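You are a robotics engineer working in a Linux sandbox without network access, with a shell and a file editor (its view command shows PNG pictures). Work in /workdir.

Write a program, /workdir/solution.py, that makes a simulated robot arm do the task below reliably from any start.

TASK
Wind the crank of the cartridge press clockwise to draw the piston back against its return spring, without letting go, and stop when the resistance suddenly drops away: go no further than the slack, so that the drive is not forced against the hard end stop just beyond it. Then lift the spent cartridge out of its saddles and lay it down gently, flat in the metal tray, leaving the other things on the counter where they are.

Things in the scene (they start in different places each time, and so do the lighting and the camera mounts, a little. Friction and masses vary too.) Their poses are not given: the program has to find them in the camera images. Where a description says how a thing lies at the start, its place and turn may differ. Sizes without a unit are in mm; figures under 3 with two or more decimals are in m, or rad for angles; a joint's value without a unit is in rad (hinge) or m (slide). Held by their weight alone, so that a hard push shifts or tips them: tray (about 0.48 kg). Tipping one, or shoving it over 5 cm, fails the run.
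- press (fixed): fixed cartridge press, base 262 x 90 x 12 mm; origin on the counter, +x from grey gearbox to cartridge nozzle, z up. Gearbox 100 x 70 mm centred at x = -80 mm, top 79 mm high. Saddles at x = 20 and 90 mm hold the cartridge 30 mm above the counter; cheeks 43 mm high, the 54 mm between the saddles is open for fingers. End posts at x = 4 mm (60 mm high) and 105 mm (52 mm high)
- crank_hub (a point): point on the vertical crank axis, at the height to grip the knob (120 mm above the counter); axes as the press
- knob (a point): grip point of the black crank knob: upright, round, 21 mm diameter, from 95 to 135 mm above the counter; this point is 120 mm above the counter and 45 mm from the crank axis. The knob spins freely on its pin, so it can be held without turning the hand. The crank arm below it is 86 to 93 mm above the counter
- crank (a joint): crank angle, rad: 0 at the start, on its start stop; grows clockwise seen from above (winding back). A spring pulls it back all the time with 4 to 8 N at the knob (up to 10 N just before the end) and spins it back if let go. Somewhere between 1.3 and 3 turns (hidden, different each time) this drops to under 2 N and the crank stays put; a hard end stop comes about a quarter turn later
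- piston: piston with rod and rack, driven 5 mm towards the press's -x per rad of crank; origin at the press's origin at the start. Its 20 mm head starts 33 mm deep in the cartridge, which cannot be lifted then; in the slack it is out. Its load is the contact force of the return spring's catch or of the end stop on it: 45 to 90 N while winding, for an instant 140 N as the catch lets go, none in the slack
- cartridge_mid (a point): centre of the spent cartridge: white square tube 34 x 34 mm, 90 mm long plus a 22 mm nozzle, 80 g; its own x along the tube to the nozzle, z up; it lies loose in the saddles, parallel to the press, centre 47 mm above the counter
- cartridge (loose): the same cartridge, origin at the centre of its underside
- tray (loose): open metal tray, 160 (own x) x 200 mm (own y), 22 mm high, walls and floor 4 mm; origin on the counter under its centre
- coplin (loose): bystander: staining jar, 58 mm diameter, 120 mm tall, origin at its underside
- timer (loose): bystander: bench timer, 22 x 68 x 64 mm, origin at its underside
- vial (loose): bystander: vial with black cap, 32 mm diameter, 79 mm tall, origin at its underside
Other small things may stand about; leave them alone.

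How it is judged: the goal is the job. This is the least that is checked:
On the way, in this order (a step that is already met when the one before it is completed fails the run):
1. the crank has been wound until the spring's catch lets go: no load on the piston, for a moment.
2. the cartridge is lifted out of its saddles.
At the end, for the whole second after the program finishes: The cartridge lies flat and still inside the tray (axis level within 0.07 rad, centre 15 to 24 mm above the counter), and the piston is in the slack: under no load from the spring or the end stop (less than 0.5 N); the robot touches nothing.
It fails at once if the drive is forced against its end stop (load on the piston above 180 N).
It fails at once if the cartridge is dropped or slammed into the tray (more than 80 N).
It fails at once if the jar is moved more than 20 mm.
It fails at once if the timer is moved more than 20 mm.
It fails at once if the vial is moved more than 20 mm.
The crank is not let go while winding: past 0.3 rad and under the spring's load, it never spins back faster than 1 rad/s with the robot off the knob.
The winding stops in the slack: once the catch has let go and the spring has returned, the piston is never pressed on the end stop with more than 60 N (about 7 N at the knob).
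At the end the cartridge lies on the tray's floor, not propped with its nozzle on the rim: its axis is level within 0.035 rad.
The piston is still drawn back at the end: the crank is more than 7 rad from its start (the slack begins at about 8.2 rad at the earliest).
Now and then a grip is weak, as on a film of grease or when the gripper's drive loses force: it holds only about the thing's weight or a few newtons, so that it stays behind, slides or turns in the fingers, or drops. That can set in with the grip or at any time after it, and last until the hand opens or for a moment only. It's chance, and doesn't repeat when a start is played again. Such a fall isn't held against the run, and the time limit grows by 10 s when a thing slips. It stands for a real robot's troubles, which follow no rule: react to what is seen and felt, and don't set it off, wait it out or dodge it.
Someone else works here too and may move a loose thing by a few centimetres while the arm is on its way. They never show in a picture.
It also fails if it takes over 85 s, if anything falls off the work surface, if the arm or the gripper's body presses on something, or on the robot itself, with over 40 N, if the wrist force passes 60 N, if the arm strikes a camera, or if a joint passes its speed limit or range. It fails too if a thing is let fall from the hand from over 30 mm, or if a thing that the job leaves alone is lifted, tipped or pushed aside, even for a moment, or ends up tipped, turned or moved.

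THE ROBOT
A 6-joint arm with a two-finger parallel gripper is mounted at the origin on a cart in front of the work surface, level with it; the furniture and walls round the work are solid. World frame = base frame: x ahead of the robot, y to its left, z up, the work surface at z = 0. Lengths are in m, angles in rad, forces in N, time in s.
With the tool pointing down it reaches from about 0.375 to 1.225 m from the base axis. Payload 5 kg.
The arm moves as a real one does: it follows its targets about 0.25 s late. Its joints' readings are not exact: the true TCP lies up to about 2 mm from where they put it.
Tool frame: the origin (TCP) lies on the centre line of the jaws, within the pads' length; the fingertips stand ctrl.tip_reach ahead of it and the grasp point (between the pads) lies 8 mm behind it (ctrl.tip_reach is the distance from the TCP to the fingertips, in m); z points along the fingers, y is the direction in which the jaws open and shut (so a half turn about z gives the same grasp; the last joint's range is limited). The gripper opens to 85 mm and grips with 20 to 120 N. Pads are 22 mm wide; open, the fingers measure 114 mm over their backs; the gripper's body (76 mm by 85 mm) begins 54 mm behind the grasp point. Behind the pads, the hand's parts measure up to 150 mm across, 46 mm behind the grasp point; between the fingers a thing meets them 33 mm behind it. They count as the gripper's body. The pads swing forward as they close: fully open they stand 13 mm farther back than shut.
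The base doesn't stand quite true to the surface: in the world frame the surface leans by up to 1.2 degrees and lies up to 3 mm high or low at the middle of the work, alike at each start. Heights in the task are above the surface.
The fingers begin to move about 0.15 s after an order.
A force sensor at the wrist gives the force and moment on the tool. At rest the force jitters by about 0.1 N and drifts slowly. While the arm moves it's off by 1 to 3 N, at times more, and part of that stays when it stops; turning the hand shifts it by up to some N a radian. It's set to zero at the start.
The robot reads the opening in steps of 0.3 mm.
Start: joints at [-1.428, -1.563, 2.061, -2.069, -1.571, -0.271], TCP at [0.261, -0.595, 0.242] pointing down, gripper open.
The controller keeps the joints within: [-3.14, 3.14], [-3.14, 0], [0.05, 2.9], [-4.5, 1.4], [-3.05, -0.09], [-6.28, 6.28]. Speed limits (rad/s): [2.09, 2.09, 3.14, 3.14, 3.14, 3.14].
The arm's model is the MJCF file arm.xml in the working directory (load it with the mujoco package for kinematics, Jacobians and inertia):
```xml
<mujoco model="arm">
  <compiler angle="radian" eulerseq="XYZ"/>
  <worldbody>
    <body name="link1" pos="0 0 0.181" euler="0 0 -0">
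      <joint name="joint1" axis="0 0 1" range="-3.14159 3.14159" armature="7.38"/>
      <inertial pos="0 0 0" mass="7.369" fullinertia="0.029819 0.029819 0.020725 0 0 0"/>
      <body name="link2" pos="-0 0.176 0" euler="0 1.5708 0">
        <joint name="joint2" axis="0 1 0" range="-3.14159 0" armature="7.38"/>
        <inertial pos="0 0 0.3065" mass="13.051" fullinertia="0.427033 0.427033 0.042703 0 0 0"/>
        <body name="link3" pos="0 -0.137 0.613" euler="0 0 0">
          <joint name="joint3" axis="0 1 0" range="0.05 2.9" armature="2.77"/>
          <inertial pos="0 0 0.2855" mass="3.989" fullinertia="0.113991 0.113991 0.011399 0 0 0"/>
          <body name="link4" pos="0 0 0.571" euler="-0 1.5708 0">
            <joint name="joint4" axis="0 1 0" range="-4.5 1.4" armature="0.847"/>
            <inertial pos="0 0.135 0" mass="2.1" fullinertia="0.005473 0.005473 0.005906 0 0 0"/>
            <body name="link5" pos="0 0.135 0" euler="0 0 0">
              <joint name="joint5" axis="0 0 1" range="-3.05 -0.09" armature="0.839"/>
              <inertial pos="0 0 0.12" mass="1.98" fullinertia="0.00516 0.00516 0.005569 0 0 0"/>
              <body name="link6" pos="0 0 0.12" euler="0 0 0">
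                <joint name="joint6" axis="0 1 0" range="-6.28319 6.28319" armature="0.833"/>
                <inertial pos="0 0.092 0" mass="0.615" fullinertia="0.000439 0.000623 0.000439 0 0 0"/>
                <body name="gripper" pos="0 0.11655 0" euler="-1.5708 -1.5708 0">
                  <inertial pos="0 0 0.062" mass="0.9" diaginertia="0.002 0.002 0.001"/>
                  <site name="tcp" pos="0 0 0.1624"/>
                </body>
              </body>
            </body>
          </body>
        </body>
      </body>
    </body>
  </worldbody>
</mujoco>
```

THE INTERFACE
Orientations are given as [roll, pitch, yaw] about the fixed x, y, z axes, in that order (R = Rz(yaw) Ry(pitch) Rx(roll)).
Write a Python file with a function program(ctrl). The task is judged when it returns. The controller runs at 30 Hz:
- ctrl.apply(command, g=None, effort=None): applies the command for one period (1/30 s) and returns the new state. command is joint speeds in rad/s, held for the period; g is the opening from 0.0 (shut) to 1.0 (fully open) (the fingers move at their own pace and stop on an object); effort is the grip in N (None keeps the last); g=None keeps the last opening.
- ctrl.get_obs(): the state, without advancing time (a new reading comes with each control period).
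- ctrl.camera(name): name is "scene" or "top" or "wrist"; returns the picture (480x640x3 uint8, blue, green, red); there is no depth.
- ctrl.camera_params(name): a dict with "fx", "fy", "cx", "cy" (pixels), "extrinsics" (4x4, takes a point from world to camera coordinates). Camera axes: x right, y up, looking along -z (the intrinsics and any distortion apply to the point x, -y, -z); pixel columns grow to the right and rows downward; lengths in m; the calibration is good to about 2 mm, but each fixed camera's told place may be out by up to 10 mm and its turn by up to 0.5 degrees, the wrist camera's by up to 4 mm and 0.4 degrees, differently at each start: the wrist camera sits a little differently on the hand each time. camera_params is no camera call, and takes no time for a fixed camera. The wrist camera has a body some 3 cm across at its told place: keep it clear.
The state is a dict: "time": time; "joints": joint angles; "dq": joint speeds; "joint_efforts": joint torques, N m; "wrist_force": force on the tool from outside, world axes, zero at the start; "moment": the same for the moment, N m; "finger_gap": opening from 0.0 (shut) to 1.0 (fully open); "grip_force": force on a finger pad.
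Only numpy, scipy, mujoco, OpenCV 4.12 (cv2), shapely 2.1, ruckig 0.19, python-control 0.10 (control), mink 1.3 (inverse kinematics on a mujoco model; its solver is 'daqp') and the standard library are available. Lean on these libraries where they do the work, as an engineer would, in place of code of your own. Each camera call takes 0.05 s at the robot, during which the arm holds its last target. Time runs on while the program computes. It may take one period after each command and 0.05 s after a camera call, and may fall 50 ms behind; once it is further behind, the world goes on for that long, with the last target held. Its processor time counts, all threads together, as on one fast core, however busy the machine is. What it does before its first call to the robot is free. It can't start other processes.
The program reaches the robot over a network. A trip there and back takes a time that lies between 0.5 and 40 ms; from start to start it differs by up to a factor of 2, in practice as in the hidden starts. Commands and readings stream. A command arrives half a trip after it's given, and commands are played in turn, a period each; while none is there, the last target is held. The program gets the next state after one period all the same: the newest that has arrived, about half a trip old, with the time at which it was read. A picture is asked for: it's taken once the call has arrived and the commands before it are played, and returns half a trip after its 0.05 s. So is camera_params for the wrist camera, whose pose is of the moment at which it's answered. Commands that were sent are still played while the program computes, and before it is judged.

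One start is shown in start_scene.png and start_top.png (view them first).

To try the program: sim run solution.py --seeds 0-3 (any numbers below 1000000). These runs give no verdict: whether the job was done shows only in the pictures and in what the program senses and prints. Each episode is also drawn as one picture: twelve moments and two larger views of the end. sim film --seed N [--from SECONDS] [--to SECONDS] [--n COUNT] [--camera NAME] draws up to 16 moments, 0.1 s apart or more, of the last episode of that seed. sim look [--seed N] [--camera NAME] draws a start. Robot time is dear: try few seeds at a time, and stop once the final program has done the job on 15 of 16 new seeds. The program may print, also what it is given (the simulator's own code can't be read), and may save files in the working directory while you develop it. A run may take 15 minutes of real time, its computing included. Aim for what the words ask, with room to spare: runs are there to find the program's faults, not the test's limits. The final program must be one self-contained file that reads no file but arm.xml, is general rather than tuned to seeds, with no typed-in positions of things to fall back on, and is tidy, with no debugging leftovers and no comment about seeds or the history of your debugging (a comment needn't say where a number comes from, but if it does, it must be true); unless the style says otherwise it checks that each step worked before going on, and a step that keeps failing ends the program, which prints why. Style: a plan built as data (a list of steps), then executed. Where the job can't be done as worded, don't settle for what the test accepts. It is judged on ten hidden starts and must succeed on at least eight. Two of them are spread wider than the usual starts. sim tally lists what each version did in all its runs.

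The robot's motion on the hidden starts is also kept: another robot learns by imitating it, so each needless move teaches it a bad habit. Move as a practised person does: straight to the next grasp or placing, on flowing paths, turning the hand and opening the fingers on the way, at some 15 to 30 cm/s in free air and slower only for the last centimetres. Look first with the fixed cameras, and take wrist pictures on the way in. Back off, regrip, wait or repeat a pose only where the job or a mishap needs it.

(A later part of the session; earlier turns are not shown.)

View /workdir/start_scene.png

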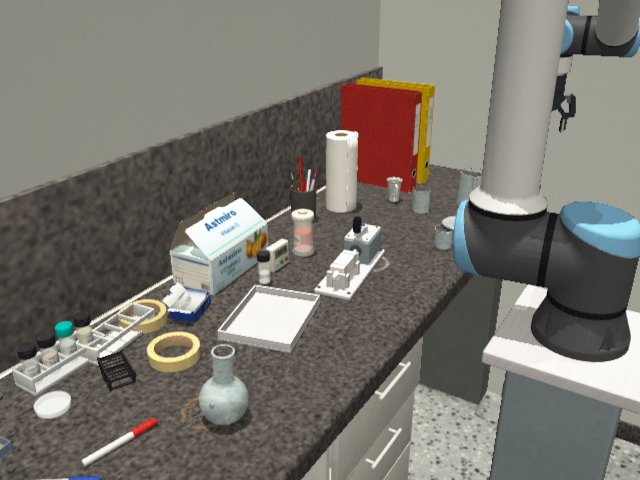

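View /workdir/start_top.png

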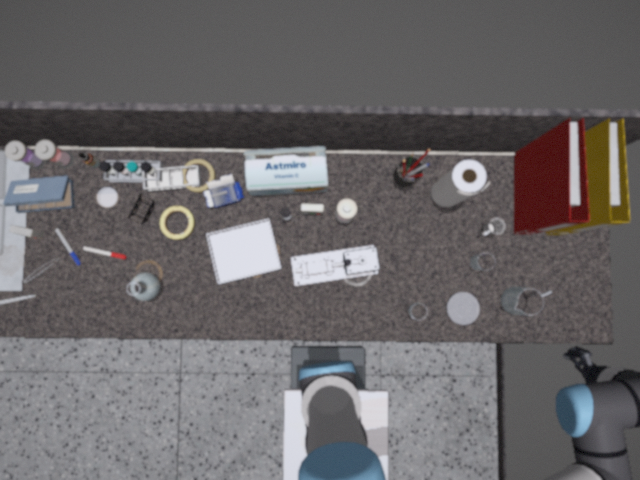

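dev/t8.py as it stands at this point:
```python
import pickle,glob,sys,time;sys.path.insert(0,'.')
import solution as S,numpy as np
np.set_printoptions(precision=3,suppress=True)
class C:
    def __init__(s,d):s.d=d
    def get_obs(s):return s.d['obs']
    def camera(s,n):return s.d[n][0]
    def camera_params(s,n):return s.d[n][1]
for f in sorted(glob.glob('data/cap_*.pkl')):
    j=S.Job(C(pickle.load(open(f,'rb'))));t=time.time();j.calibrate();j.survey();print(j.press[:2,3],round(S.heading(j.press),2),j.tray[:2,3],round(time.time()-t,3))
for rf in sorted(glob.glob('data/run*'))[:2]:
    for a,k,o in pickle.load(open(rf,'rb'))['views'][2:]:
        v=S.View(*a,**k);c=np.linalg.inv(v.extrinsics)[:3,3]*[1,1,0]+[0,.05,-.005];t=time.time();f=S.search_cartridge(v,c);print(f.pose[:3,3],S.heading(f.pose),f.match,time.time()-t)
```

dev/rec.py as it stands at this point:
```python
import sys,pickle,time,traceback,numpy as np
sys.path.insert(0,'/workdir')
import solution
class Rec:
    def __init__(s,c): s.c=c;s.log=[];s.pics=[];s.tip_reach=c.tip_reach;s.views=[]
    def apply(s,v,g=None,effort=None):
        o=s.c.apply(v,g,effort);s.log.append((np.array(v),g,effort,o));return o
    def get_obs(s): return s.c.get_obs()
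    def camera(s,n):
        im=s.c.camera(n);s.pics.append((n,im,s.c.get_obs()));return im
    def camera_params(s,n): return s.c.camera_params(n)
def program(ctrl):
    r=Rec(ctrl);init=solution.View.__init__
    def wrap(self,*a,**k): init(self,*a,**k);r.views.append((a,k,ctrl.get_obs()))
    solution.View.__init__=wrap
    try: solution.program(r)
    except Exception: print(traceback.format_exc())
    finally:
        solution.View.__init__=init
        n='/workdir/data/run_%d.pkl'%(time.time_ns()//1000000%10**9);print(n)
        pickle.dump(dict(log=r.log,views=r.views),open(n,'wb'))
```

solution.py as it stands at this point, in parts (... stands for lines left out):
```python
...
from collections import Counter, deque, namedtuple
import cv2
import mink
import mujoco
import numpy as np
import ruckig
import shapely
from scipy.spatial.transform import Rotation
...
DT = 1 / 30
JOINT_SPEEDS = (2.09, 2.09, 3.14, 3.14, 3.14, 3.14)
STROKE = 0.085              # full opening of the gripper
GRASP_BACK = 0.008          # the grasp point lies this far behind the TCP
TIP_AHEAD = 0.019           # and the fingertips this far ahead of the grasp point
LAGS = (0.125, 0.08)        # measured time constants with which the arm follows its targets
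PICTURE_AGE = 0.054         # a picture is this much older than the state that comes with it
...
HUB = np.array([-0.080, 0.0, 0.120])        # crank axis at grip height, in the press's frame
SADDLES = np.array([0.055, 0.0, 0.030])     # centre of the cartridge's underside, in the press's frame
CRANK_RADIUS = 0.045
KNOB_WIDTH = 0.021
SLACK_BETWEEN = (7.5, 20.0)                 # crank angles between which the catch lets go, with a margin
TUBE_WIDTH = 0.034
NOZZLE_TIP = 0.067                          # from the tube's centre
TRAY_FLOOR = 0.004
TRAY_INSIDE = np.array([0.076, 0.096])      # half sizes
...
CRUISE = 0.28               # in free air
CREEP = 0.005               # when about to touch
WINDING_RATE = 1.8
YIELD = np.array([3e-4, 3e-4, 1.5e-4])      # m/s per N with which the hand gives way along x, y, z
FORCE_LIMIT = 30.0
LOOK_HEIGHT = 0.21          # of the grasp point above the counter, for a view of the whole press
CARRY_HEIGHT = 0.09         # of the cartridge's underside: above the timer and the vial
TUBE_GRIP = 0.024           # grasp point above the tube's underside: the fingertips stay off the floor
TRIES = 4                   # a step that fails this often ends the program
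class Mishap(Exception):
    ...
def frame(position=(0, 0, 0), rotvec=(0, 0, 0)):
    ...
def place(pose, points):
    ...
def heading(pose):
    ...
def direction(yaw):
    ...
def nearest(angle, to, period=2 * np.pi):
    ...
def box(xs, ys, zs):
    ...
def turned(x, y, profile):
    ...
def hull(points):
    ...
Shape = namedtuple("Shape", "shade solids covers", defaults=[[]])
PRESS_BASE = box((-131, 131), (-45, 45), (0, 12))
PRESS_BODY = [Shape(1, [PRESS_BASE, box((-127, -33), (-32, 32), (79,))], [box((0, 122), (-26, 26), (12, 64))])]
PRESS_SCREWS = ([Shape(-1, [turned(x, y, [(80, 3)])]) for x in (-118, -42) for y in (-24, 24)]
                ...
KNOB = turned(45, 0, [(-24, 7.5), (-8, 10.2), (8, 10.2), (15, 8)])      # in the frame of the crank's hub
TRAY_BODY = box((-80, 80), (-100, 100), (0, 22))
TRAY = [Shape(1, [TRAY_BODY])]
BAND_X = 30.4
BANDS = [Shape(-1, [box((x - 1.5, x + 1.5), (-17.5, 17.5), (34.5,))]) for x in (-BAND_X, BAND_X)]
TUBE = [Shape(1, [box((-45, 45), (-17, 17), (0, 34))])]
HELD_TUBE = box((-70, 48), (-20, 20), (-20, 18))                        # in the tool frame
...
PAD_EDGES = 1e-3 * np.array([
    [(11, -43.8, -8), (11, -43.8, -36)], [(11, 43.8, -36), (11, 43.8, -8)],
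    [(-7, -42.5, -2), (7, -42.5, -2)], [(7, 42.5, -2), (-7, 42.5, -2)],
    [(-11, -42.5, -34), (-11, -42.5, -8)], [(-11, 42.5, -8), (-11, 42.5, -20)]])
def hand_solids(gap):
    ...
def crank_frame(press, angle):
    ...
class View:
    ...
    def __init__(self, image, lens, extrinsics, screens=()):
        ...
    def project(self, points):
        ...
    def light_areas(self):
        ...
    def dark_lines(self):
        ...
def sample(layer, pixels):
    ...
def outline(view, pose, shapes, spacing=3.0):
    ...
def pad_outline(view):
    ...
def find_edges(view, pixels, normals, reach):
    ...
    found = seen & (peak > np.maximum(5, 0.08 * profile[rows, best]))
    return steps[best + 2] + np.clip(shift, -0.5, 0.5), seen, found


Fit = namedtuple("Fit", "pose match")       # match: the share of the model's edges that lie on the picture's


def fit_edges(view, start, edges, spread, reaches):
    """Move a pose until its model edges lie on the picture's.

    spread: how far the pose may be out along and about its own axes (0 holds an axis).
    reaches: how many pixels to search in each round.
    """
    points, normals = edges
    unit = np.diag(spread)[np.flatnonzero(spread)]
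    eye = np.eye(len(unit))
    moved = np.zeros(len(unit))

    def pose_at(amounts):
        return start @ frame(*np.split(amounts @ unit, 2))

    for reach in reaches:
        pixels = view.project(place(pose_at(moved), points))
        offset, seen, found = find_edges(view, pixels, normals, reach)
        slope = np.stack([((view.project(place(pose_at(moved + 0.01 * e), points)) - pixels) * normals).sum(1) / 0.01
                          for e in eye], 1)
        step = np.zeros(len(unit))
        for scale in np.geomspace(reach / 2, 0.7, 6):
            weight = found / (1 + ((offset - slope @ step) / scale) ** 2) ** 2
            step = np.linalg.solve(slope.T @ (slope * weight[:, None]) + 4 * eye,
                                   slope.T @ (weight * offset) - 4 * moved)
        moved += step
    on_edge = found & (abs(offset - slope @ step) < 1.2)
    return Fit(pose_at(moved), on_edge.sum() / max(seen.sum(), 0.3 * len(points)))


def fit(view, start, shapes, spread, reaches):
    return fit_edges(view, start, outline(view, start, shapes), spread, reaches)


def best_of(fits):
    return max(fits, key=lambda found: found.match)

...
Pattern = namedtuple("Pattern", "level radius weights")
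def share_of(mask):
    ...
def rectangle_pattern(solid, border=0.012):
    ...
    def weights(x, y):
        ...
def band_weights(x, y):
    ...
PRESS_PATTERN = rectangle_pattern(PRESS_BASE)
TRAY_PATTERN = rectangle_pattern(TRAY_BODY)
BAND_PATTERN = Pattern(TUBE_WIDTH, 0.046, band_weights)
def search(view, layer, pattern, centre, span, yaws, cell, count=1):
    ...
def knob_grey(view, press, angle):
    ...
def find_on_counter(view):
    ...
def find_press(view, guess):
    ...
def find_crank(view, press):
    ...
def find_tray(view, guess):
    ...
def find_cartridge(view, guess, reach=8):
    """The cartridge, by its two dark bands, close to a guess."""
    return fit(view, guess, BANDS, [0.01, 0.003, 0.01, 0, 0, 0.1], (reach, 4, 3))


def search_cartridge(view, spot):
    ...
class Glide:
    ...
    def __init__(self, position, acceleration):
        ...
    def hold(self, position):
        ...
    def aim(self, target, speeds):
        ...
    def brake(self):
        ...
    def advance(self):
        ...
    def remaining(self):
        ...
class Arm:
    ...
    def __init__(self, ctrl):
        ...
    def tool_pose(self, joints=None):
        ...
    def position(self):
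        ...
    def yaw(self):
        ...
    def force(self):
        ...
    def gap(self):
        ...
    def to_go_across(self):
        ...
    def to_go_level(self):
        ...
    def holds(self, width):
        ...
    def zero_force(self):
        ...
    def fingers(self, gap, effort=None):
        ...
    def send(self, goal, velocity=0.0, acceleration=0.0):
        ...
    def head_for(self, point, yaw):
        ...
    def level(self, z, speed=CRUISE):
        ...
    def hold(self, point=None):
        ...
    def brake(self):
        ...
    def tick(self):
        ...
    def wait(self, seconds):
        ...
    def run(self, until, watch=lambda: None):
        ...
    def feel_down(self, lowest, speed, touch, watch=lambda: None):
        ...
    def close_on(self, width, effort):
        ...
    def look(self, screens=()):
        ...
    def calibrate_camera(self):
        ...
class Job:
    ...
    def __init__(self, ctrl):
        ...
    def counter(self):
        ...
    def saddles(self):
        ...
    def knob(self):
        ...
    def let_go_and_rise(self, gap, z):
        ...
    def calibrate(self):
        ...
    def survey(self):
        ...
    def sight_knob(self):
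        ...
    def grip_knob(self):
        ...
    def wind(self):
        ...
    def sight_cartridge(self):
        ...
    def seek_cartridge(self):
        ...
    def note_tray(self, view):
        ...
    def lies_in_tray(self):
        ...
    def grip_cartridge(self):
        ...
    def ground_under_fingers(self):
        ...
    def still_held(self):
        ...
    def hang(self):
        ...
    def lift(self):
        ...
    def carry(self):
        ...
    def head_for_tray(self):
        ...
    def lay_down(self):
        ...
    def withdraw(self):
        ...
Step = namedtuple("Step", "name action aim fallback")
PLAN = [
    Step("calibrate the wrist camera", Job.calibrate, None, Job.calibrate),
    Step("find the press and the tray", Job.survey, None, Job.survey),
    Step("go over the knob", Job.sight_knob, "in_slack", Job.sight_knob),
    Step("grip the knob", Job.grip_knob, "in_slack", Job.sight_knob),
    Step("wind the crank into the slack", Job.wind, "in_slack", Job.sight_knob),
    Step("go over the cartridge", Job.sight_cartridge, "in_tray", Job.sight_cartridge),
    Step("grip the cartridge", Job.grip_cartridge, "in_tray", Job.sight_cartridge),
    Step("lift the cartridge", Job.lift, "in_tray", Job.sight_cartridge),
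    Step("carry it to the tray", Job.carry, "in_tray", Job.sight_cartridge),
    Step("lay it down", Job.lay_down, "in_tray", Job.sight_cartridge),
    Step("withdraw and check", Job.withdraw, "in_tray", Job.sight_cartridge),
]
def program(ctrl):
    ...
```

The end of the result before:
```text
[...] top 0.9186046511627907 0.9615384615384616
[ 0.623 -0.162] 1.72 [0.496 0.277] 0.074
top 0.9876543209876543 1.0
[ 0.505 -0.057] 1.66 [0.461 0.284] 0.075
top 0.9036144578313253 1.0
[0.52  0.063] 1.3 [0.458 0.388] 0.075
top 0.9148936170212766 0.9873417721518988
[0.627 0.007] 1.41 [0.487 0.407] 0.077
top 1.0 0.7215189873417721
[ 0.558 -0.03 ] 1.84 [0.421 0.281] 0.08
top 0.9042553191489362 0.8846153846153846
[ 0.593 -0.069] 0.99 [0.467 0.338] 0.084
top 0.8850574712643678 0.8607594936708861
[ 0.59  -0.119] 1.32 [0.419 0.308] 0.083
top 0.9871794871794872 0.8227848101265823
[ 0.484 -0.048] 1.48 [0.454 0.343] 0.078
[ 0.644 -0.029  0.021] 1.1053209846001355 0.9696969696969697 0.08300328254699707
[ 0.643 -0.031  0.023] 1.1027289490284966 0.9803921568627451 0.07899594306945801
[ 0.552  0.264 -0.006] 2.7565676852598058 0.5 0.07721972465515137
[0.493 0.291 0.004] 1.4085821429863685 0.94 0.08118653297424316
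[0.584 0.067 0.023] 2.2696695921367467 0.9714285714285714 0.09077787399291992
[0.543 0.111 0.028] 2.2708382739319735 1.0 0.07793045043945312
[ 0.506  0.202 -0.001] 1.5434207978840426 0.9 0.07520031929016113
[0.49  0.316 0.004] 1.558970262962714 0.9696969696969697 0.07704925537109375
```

```bash
cd /workdir; python - <<'E'
s=open('solution.py').read()
s=s.replace("def fit_edges(view, start, edges, spread, reaches):","def fit_edges(view, start, edges, spread, reaches, in_sight=0.3):")
s=s.replace("    reaches: how many pixels to search in each round.\n","    reaches: how many pixels to search in each round.\n    in_sight: the share of the edges that has to be in sight for a full match.\n")
s=s.replace("0.3 * len(points)","in_sight * len(points)")
s=s.replace("""def fit(view, start, shapes, spread, reaches):
    return fit_edges(view, start, outline(view, start, shapes), spread, reaches)""","""def fit(view, start, shapes, spread, reaches, in_sight=0.3):
    return fit_edges(view, start, outline(view, start, shapes), spread, reaches, in_sight)""")
s=s.replace("(reach, 4, 3))","(reach, 4, 3), in_sight=1.0)")
open('solution.py','w').write(s)
E
python dev/t8.py | tail -8; sim run dev/rec.py --seeds 2-5
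```

```text
[ 0.644 -0.029  0.021] 1.1053209846001355 0.9696969696969697 0.08444499969482422
[ 0.643 -0.031  0.023] 1.1027289490284966 0.9803921568627451 0.09635710716247559
[ 0.552  0.264 -0.006] 2.7565676852598058 0.25471698113207547 0.09472990036010742
[0.493 0.291 0.004] 1.4085821429863685 0.94 0.08879327774047852
[0.584 0.067 0.023] 2.2696695921367467 0.9714285714285714 0.08241796493530273
[0.581 0.066 0.024] 2.267934341593036 0.98 0.08345627784729004
[0.448 0.266 0.012] 1.5354310515023224 0.45528455284552843 0.08815860748291016
[0.49  0.316 0.004] 1.558970262962714 0.9696969696969697 0.08209490776062012
seed 2: ran (53.54 s, 0.37 s of it while the program computed)
  peaks (forces smoothed over 0.04 s; joint_speed as a share of its limit): {'wrist_N': 18.15, 'joint_speed': 0.26}; upsets: ['tray was moved 19 mm at 15.2 s']
  printed:
    top 0.8709677419354839 0.8205128205128205
    press [ 0.6164 -0.0485 -0.0086] [0.0057 0.0027] 0.9318734793187348 -0.0009308425781899832 0.6590909090909091 2.8917
    drop 12.24749999999997 8.653613751567882 12.494669287395045 11.125
    wound 12.629999999999969 0.7012365089254539 [-0.076   1.2537  0.2913] 11.5917
    cart [-1.2069 -0.3281  4.7276] 0.9509803921568627
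    tray [ 0.5191  0.3314 -0.007 ] [ 17.9131 -11.8058   1.6629] 0.22456140350877193 15.9167
    tray [ 0.5112  0.3257 -0.0197] [ 10.0482 -17.499  -11.0688] 0.8679245283018868 16.0167
    hand [ 1.18    0.8116 -8.873 ] 0.9680851063829787
    touch True 15.73911300449862 [-3.6795 -1.0577 13.7473] 17.8833
    final [ 0.6777  0.5707 18.1386] 0.9789473684210527
    tray [ 0.5125  0.3263 -0.0173] [1.2699 0.5894 2.3818] 0.8181818181818182 18.9167
    ends [  0.5357 -66.9853  19.7568  -1.5197  66.9989  19.7568]
    18.9 s, 'withdraw and check' failed: the cartridge is not seen flat in the tray
    seek [0.5119 0.3264 0.0015] 1.6566855292076441 0.9871794871794872 19.7833
    seek2 [0.512  0.3262 0.0013] 1.6585404435213777 0.9775280898876404 20.425
    tray [ 0.5112  0.3397 -0.021 ] [-1.317  13.3561 -3.699 ] 0.6218487394957983 20.425
    ends [  0.4914 -80.47    22.305   -0.9665  53.5221  22.305 ]
    tray [ 0.5116  0.3261 -0.0174] [  0.4493 -13.6316   3.6022] 0.8591065292096219 25.3583
    hand [ 1.3833  0.7291 -5.3248] 0.9680851063829787
    touch True 14.794007392433546 [-1.8467 -0.6916 10.2444] 26.425
    26.5 s, 'withdraw and check' failed: the hand ran into something
    seek [0.5135 0.3265 0.0003] 1.6325443435992293 0.9324324324324325 27.75
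    seek2 [0.5127 0.3263 0.0011] 1.6421660834975507 0.9662921348314607 28.4167
    tray [ 0.5112  0.3396 -0.0209] [-0.431  13.5673 -3.4756] 0.6256983240223464 28.4167
    ends [  0.1925 -80.434   21.9538   0.7923  53.5646  21.9538]
    tray [ 0.5117  0.3258 -0.0186] [  0.4446 -13.8569   2.3329] 0.863013698630137 33.3417
    hand [ 1.3616  0.7175 -5.5352] 0.9787234042553191
    34.4 s, 'lay it down' failed: the hand ran into something
    seek [0.5131 0.3264 0.0002] 1.6330609923768995 0.9324324324324325 35.7417
    seek2 [0.5124 0.3258 0.0011] 1.6444624336807132 0.9662921348314607 36.4083
    tray [ 0.5112  0.3397 -0.0211] [-0.4302 13.9428 -2.4921] 0.6207865168539326 36.4083
    ends [ -0.0466 -80.9104  22.1925   0.2077  53.0894  22.1925]
    tray [ 0.5117  0.3262 -0.018 ] [  0.4845 -13.5374   3.0192] 0.8823529411764706 41.375
    hand [ 1.29    0.682  -5.3505] 0.9787234042553191
    touch True 15.284190091318896 [-1.6981 -1.2118 11.0105] 42.4083
    final [ 0.9036  0.2538 16.4074] 0.9578947368421052
    tray [ 0.5125  0.3262 -0.0174] [0.7769 0.0524 0.5865] 0.8105590062111802 43.4417
    ends [  0.0115 -66.8147  19.8209   0.3866  67.1848  19.8209]
    43.4 s, 'withdraw and check' failed: the cartridge is not seen flat in the tray
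    seek [0.5129 0.3266 0.0012] 1.6403946100530593 0.96 44.275
    seek2 [0.5128 0.3264 0.0012] 1.6442287014836436 0.9775280898876404 44.9083
    tray [ 0.5113  0.3396 -0.021 ] [-1.2011 13.3854 -3.522 ] 0.6274509803921569 44.9083
    ends [  0.2811 -80.2963  22.1875   0.6787  53.7032  22.1875]
    tray [ 0.5117  0.3258 -0.0185] [  0.3895 -13.8002   2.4712] 0.8732876712328768 49.8333
    hand [ 1.2729  0.677  -5.3091] 0.9680851063829787
    touch True 15.909302463303804 [-2.2038 -0.7911  8.392 ] 50.6
    final [ 0.3704  0.1605 17.1175] 0.9789473684210527
    tray [ 0.5124  0.3264 -0.0176] [0.7759 0.5565 0.9174] 0.8 51.6333
    ends [ -0.7725 -67.4122  20.2001  -0.2248  66.5867  20.2001]
    51.6 s, 'withdraw and check' failed: the cartridge is not seen flat in the tray
    Giving up: 'withdraw and check' failed 4 times.
    /workdir/data/run_215368934.pkl
seed 3: ran (24.67 s, 0.17 s of it while the program computed)
  peaks (forces smoothed over 0.04 s; joint_speed as a share of its limit): {'wrist_N': 19.16, 'joint_speed': 0.25}; upsets: ['tray was moved 25 mm at 18.0 s']
  printed:
    top 1.0 0.8354430379746836
    press [ 0.6229 -0.1598 -0.0055] [-0.0021 -0.0168] 0.974025974025974 -0.009326263094144416 0.6590909090909091 2.5333
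    drop 17.28749999999995 9.247226277220644 14.031993345647795 13.6
    wound 17.66999999999995 0.18153905285337402 [-0.5664  1.5631  0.6949] 14.0667
    cart [ 0.2932 -1.5334 -1.5421] 0.9705882352941176
    tray [0.4343 0.3905 0.0008] [-10.5169  17.7467   6.2481] 0.9615384615384616 19.0417
    hand [ 1.799   0.1524 -2.8073] 0.9791666666666666
    touch True -0.8933660027567736 [-3.1569 -1.5999 12.479 ] 21.3417
    21.4 s, 'withdraw and check' failed: the hand ran into something
    seek [0.4358 0.3901 0.0028] 1.8497877874763948 0.9873417721518988 22.675
    seek2 [0.4361 0.3899 0.0035] 1.8501607850547948 0.9230769230769231 23.3667
    tray [0.434  0.3916 0.0012] [-0.3038  1.1563  0.3967] 0.9963636363636363 23.3667
    ends [  2.0464 -69.1754   2.379    1.0972  64.8212   2.379 ]
    Done: the crank is in the slack and the cartridge lies flat in the tray.
    /workdir/data/run_215334228.pkl
seed 4: ran (50.82 s, 0.36 s of it while the program computed)
  peaks (forces smoothed over 0.04 s; joint_speed as a share of its limit): {'wrist_N': 19.82, 'joint_speed': 0.24}
  printed:
    top 0.8876404494382022 1.0
    press [ 0.6073 -0.1135 -0.0063] [-0.0071 -0.0074] 0.9877675840978594 0.004784329567538048 0.6818181818181818 2.65
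    drop 12.24749999999997 8.795742678840323 16.814393910026762 10.9167
    wound 12.629999999999969 1.234994157415417 [-0.0069  1.8084  0.7218] 11.3833
    cart [ 0.1914 -1.61    0.4399] 0.97
    tray [ 0.4985  0.3617 -0.0123] [-1.1472 -1.2222 -5.9475] 0.967741935483871 15.9833
    hand [ 1.4729  0.7183 -4.8267] 0.978494623655914
    touch True 10.259025281781287 [-2.1441 -1.2065 14.1057] 17.4833
    final [ 1.0711  0.2505 10.444 ] 0.9789473684210527
    tray [ 0.4889  0.3615 -0.0168] [-9.5258 -0.2069 -4.5102] 0.8238993710691824 18.5167
    ends [-10.5418  65.7387  18.9541 -10.7909 -68.2611  18.9541]
    18.5 s, 'withdraw and check' failed: the cartridge is not seen flat in the tray
    seek [0.5001 0.3621 0.0011] 1.4992235966572283 0.9873417721518988 19.35
    seek2 [0.5001 0.3617 0.002 ] 1.4993502799878475 0.9213483146067416 19.9917
    tray [ 0.4904  0.3723 -0.0168] [ 1.4351 10.8007 -0.06  ] 0.6581920903954802 19.9917
    ends [-10.6993  76.883   18.8337 -10.2937 -57.1164  18.8337]
    tray [ 0.4885  0.3613 -0.0159] [ -1.83   -10.959    0.9171] 0.9113475177304965 24.7917
    hand [ 1.3182  0.8055 -5.244 ] 0.978494623655914
    touch True 12.27492070797791 [-0.902  -0.2559  8.8619] 26.225
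    final [ 1.142   0.6323 14.2887] 0.9789473684210527
    tray [ 0.4894  0.3614 -0.0174] [ 0.8884  0.0458 -1.4906] 0.8671586715867159 27.2583
    ends [ -0.5984  66.3444  19.7793   0.0658 -67.6539  19.7793]
    27.3 s, 'withdraw and check' failed: the cartridge is not seen flat in the tray
    seek [0.4901 0.3621 0.0017] 1.501086264542414 0.9871794871794872 28.125
    seek2 [0.4903 0.3617 0.002 ] 1.5017342097013944 0.9438202247191011 28.7583
    tray [ 0.4908  0.3729 -0.0178] [ 1.4016 11.524  -0.4115] 0.6732954545454546 28.7583
    ends [ -0.677   78.2462  19.8247   0.0803 -55.7516  19.8247]
    33.3 s, 'lift the cartridge' failed: the cartridge slipped out of the fingers
    seek [0.4912 0.3602 0.0014] 1.5085015521580667 0.9871794871794872 34.4917
    seek2 [0.4914 0.36   0.0018] 1.509478914418067 0.9438202247191011 35.1333
    tray [ 0.4908  0.373  -0.0177] [-0.048   0.0322  0.1266] 0.68 35.1333
    ends [ -2.5182  79.9005  19.54    -0.7379 -54.0877  19.54  ]
    tray [ 0.4888  0.3613 -0.0167] [ -2.016  -11.6666   0.997 ] 0.8971631205673759 39.9333
    hand [ 1.3088  0.7513 -4.8914] 0.978494623655914
    touch True 14.68157873972755 [-2.291  -0.9882 11.9254] 40.8333
    40.9 s, 'withdraw and check' failed: the hand ran into something
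    seek [0.4904 0.3619 0.0013] 1.4951427062199163 1.0 42.1667
    seek2 [0.4905 0.3616 0.0018] 1.4977367295824842 0.9325842696629213 42.8333
    tray [ 0.4908  0.3728 -0.0178] [ 2.0459 11.5103 -1.1053] 0.6770538243626062 42.8333
    ends [ -0.6741  78.1904  19.5798  -0.4113 -55.8093  19.5798]
    tray [ 0.4885  0.3609 -0.0165] [ -2.2704 -11.916    1.2985] 0.8950819672131147 47.5
    hand [ 1.4081  0.7912 -5.3452] 0.967741935483871
    touch True 14.413941022647235 [-0.5706 -0.4316  8.7557] 48.8333
    48.9 s, 'withdraw and check' failed: the hand ran into something
    Giving up: 'withdraw and check' failed 4 times.
    /workdir/data/run_215377533.pkl
seed 5: ran (48.58 s, 0.29 s of it while the program computed)
  peaks (forces smoothed over 0.04 s; joint_speed as a share of its limit): {'wrist_N': 16.93, 'joint_speed': 0.3}
  printed:
    top 0.8736842105263158 1.0
    press [ 0.5773 -0.0392 -0.0062] [-0.0028  0.0119] 0.9868766404199475 0.015848439312746487 0.6818181818181818 2.8
    drop 17.46749999999995 8.986306155885078 12.479141924443343 13.9333
    wound 17.849999999999948 0.044184467458984966 [-0.7152  0.5017 -0.1851] 14.4
    cart [-0.1034 -0.0461  2.2788] 0.9591836734693877
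    tray [ 0.4586  0.4038 -0.0114] [ 0.667   0.3269 -5.1289] 0.9879032258064516 18.9583
    hand [ 0.8746  0.6091 -5.9753] 0.9361702127659575
    touch True 8.33297711012129 [-3.0639 -2.0283 11.5095] 20.825
    final [ 0.8361  0.6748 10.1125] 0.9895833333333334
    tray [ 0.4582  0.4033 -0.0118] [-0.4468 -0.5163 -0.4549] 0.9852941176470589 21.8583
    ends [  1.2398 -66.1167  14.5673   1.6626  67.8826  14.5673]
    21.9 s, 'withdraw and check' failed: the cartridge is not seen flat in the tray
    seek [0.4591 0.4043 0.0017] 1.7725124842156499 0.9873417721518988 22.6917
    seek2 [0.4593 0.404  0.0025] 1.7744117927008947 0.9775280898876404 23.3333
    tray [ 0.4562  0.4112 -0.0123] [-2.029   7.8462 -0.4474] 0.988929889298893 23.3333
    ends [  1.8398 -74.6069  14.7757   1.4585  59.3926  14.7757]
    tray [ 0.4475  0.4073 -0.0129] [-8.6514 -3.8224 -0.6374] 0.976271186440678 28.0
    hand [ 0.8673  0.5874 -4.1328] 0.9468085106382979
    touch True 11.586952390206825 [-0.9728 -0.5983 12.4745] 29.2667
    final [ 0.8142  0.6063 11.6924] 0.9895833333333334
    tray [ 0.4582  0.4032 -0.0107] [10.6751 -4.1393  2.1565] 0.9887640449438202 30.3
    ends [ -8.8734 -60.3716  13.5358  -8.4066  73.6276  13.5358]
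    30.3 s, 'withdraw and check' failed: the cartridge is not seen flat in the tray
    seek [0.4484 0.4079 0.0012] 1.768609931970919 1.0 31.125
    seek2 [0.4483 0.4078 0.0019] 1.7645453424384683 0.9887640449438202 31.7583
    tray [ 0.4584  0.4004 -0.0114] [ 0.1806 -2.831  -0.6875] 0.985239852398524 31.7583
    ends [ -8.9158 -57.6708  13.2796  -7.9034  76.3254  13.2796]
    tray [ 0.4483  0.4071 -0.0147] [-10.0496   6.7767  -3.294 ] 0.9796610169491525 36.525
    hand [ 1.066   0.562  -4.7947] 0.9361702127659575
    touch True 12.736094008163278 [-0.885  -0.5658  9.1571] 37.7583
    37.8 s, 'withdraw and check' failed: the hand ran into something
    seek [0.4491 0.4075 0.001 ] 1.7711946160679548 0.9873417721518988 39.0833
    seek2 [0.4495 0.4074 0.0019] 1.7757580569082354 0.9775280898876404 39.75
    tray [ 0.448   0.411  -0.0165] [-0.3192  3.8846 -1.7694] 0.9812734082397003 39.75
    ends [  0.9311 -70.8712  18.3861   0.4517  63.1279  18.3861]
    tray [ 0.4478  0.4072 -0.0154] [-0.1628 -3.7905  1.0493] 0.9739413680781759 44.4083
    hand [ 0.9544  0.6037 -4.7474] 0.9361702127659575
    touch True 13.460858647293792 [-1.7937 -1.3525 12.6464] 45.6417
    final [ 0.7887  0.5615 14.0512] 0.9895833333333334
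    tray [ 0.45    0.4004 -0.016 ] [ 2.1059 -6.7857 -0.5619] 0.9906542056074766 46.675
    ends [  0.0918 -59.5423  18.6131   0.3979  74.4573  18.6131]
    46.7 s, 'withdraw and check' failed: the cartridge is not seen flat in the tray
    Giving up: 'withdraw and check' failed 4 times.
    /workdir/data/run_215363558.pkl
seed 2 drawn, picture: /workdir/pics/film_32_2.png
seed 3 drawn, picture: /workdir/pics/film_32_3.png
seed 4 drawn, picture: /workdir/pics/film_32_4.png
seed 5 drawn, picture: /workdir/pics/film_32_5.png
4 run
```

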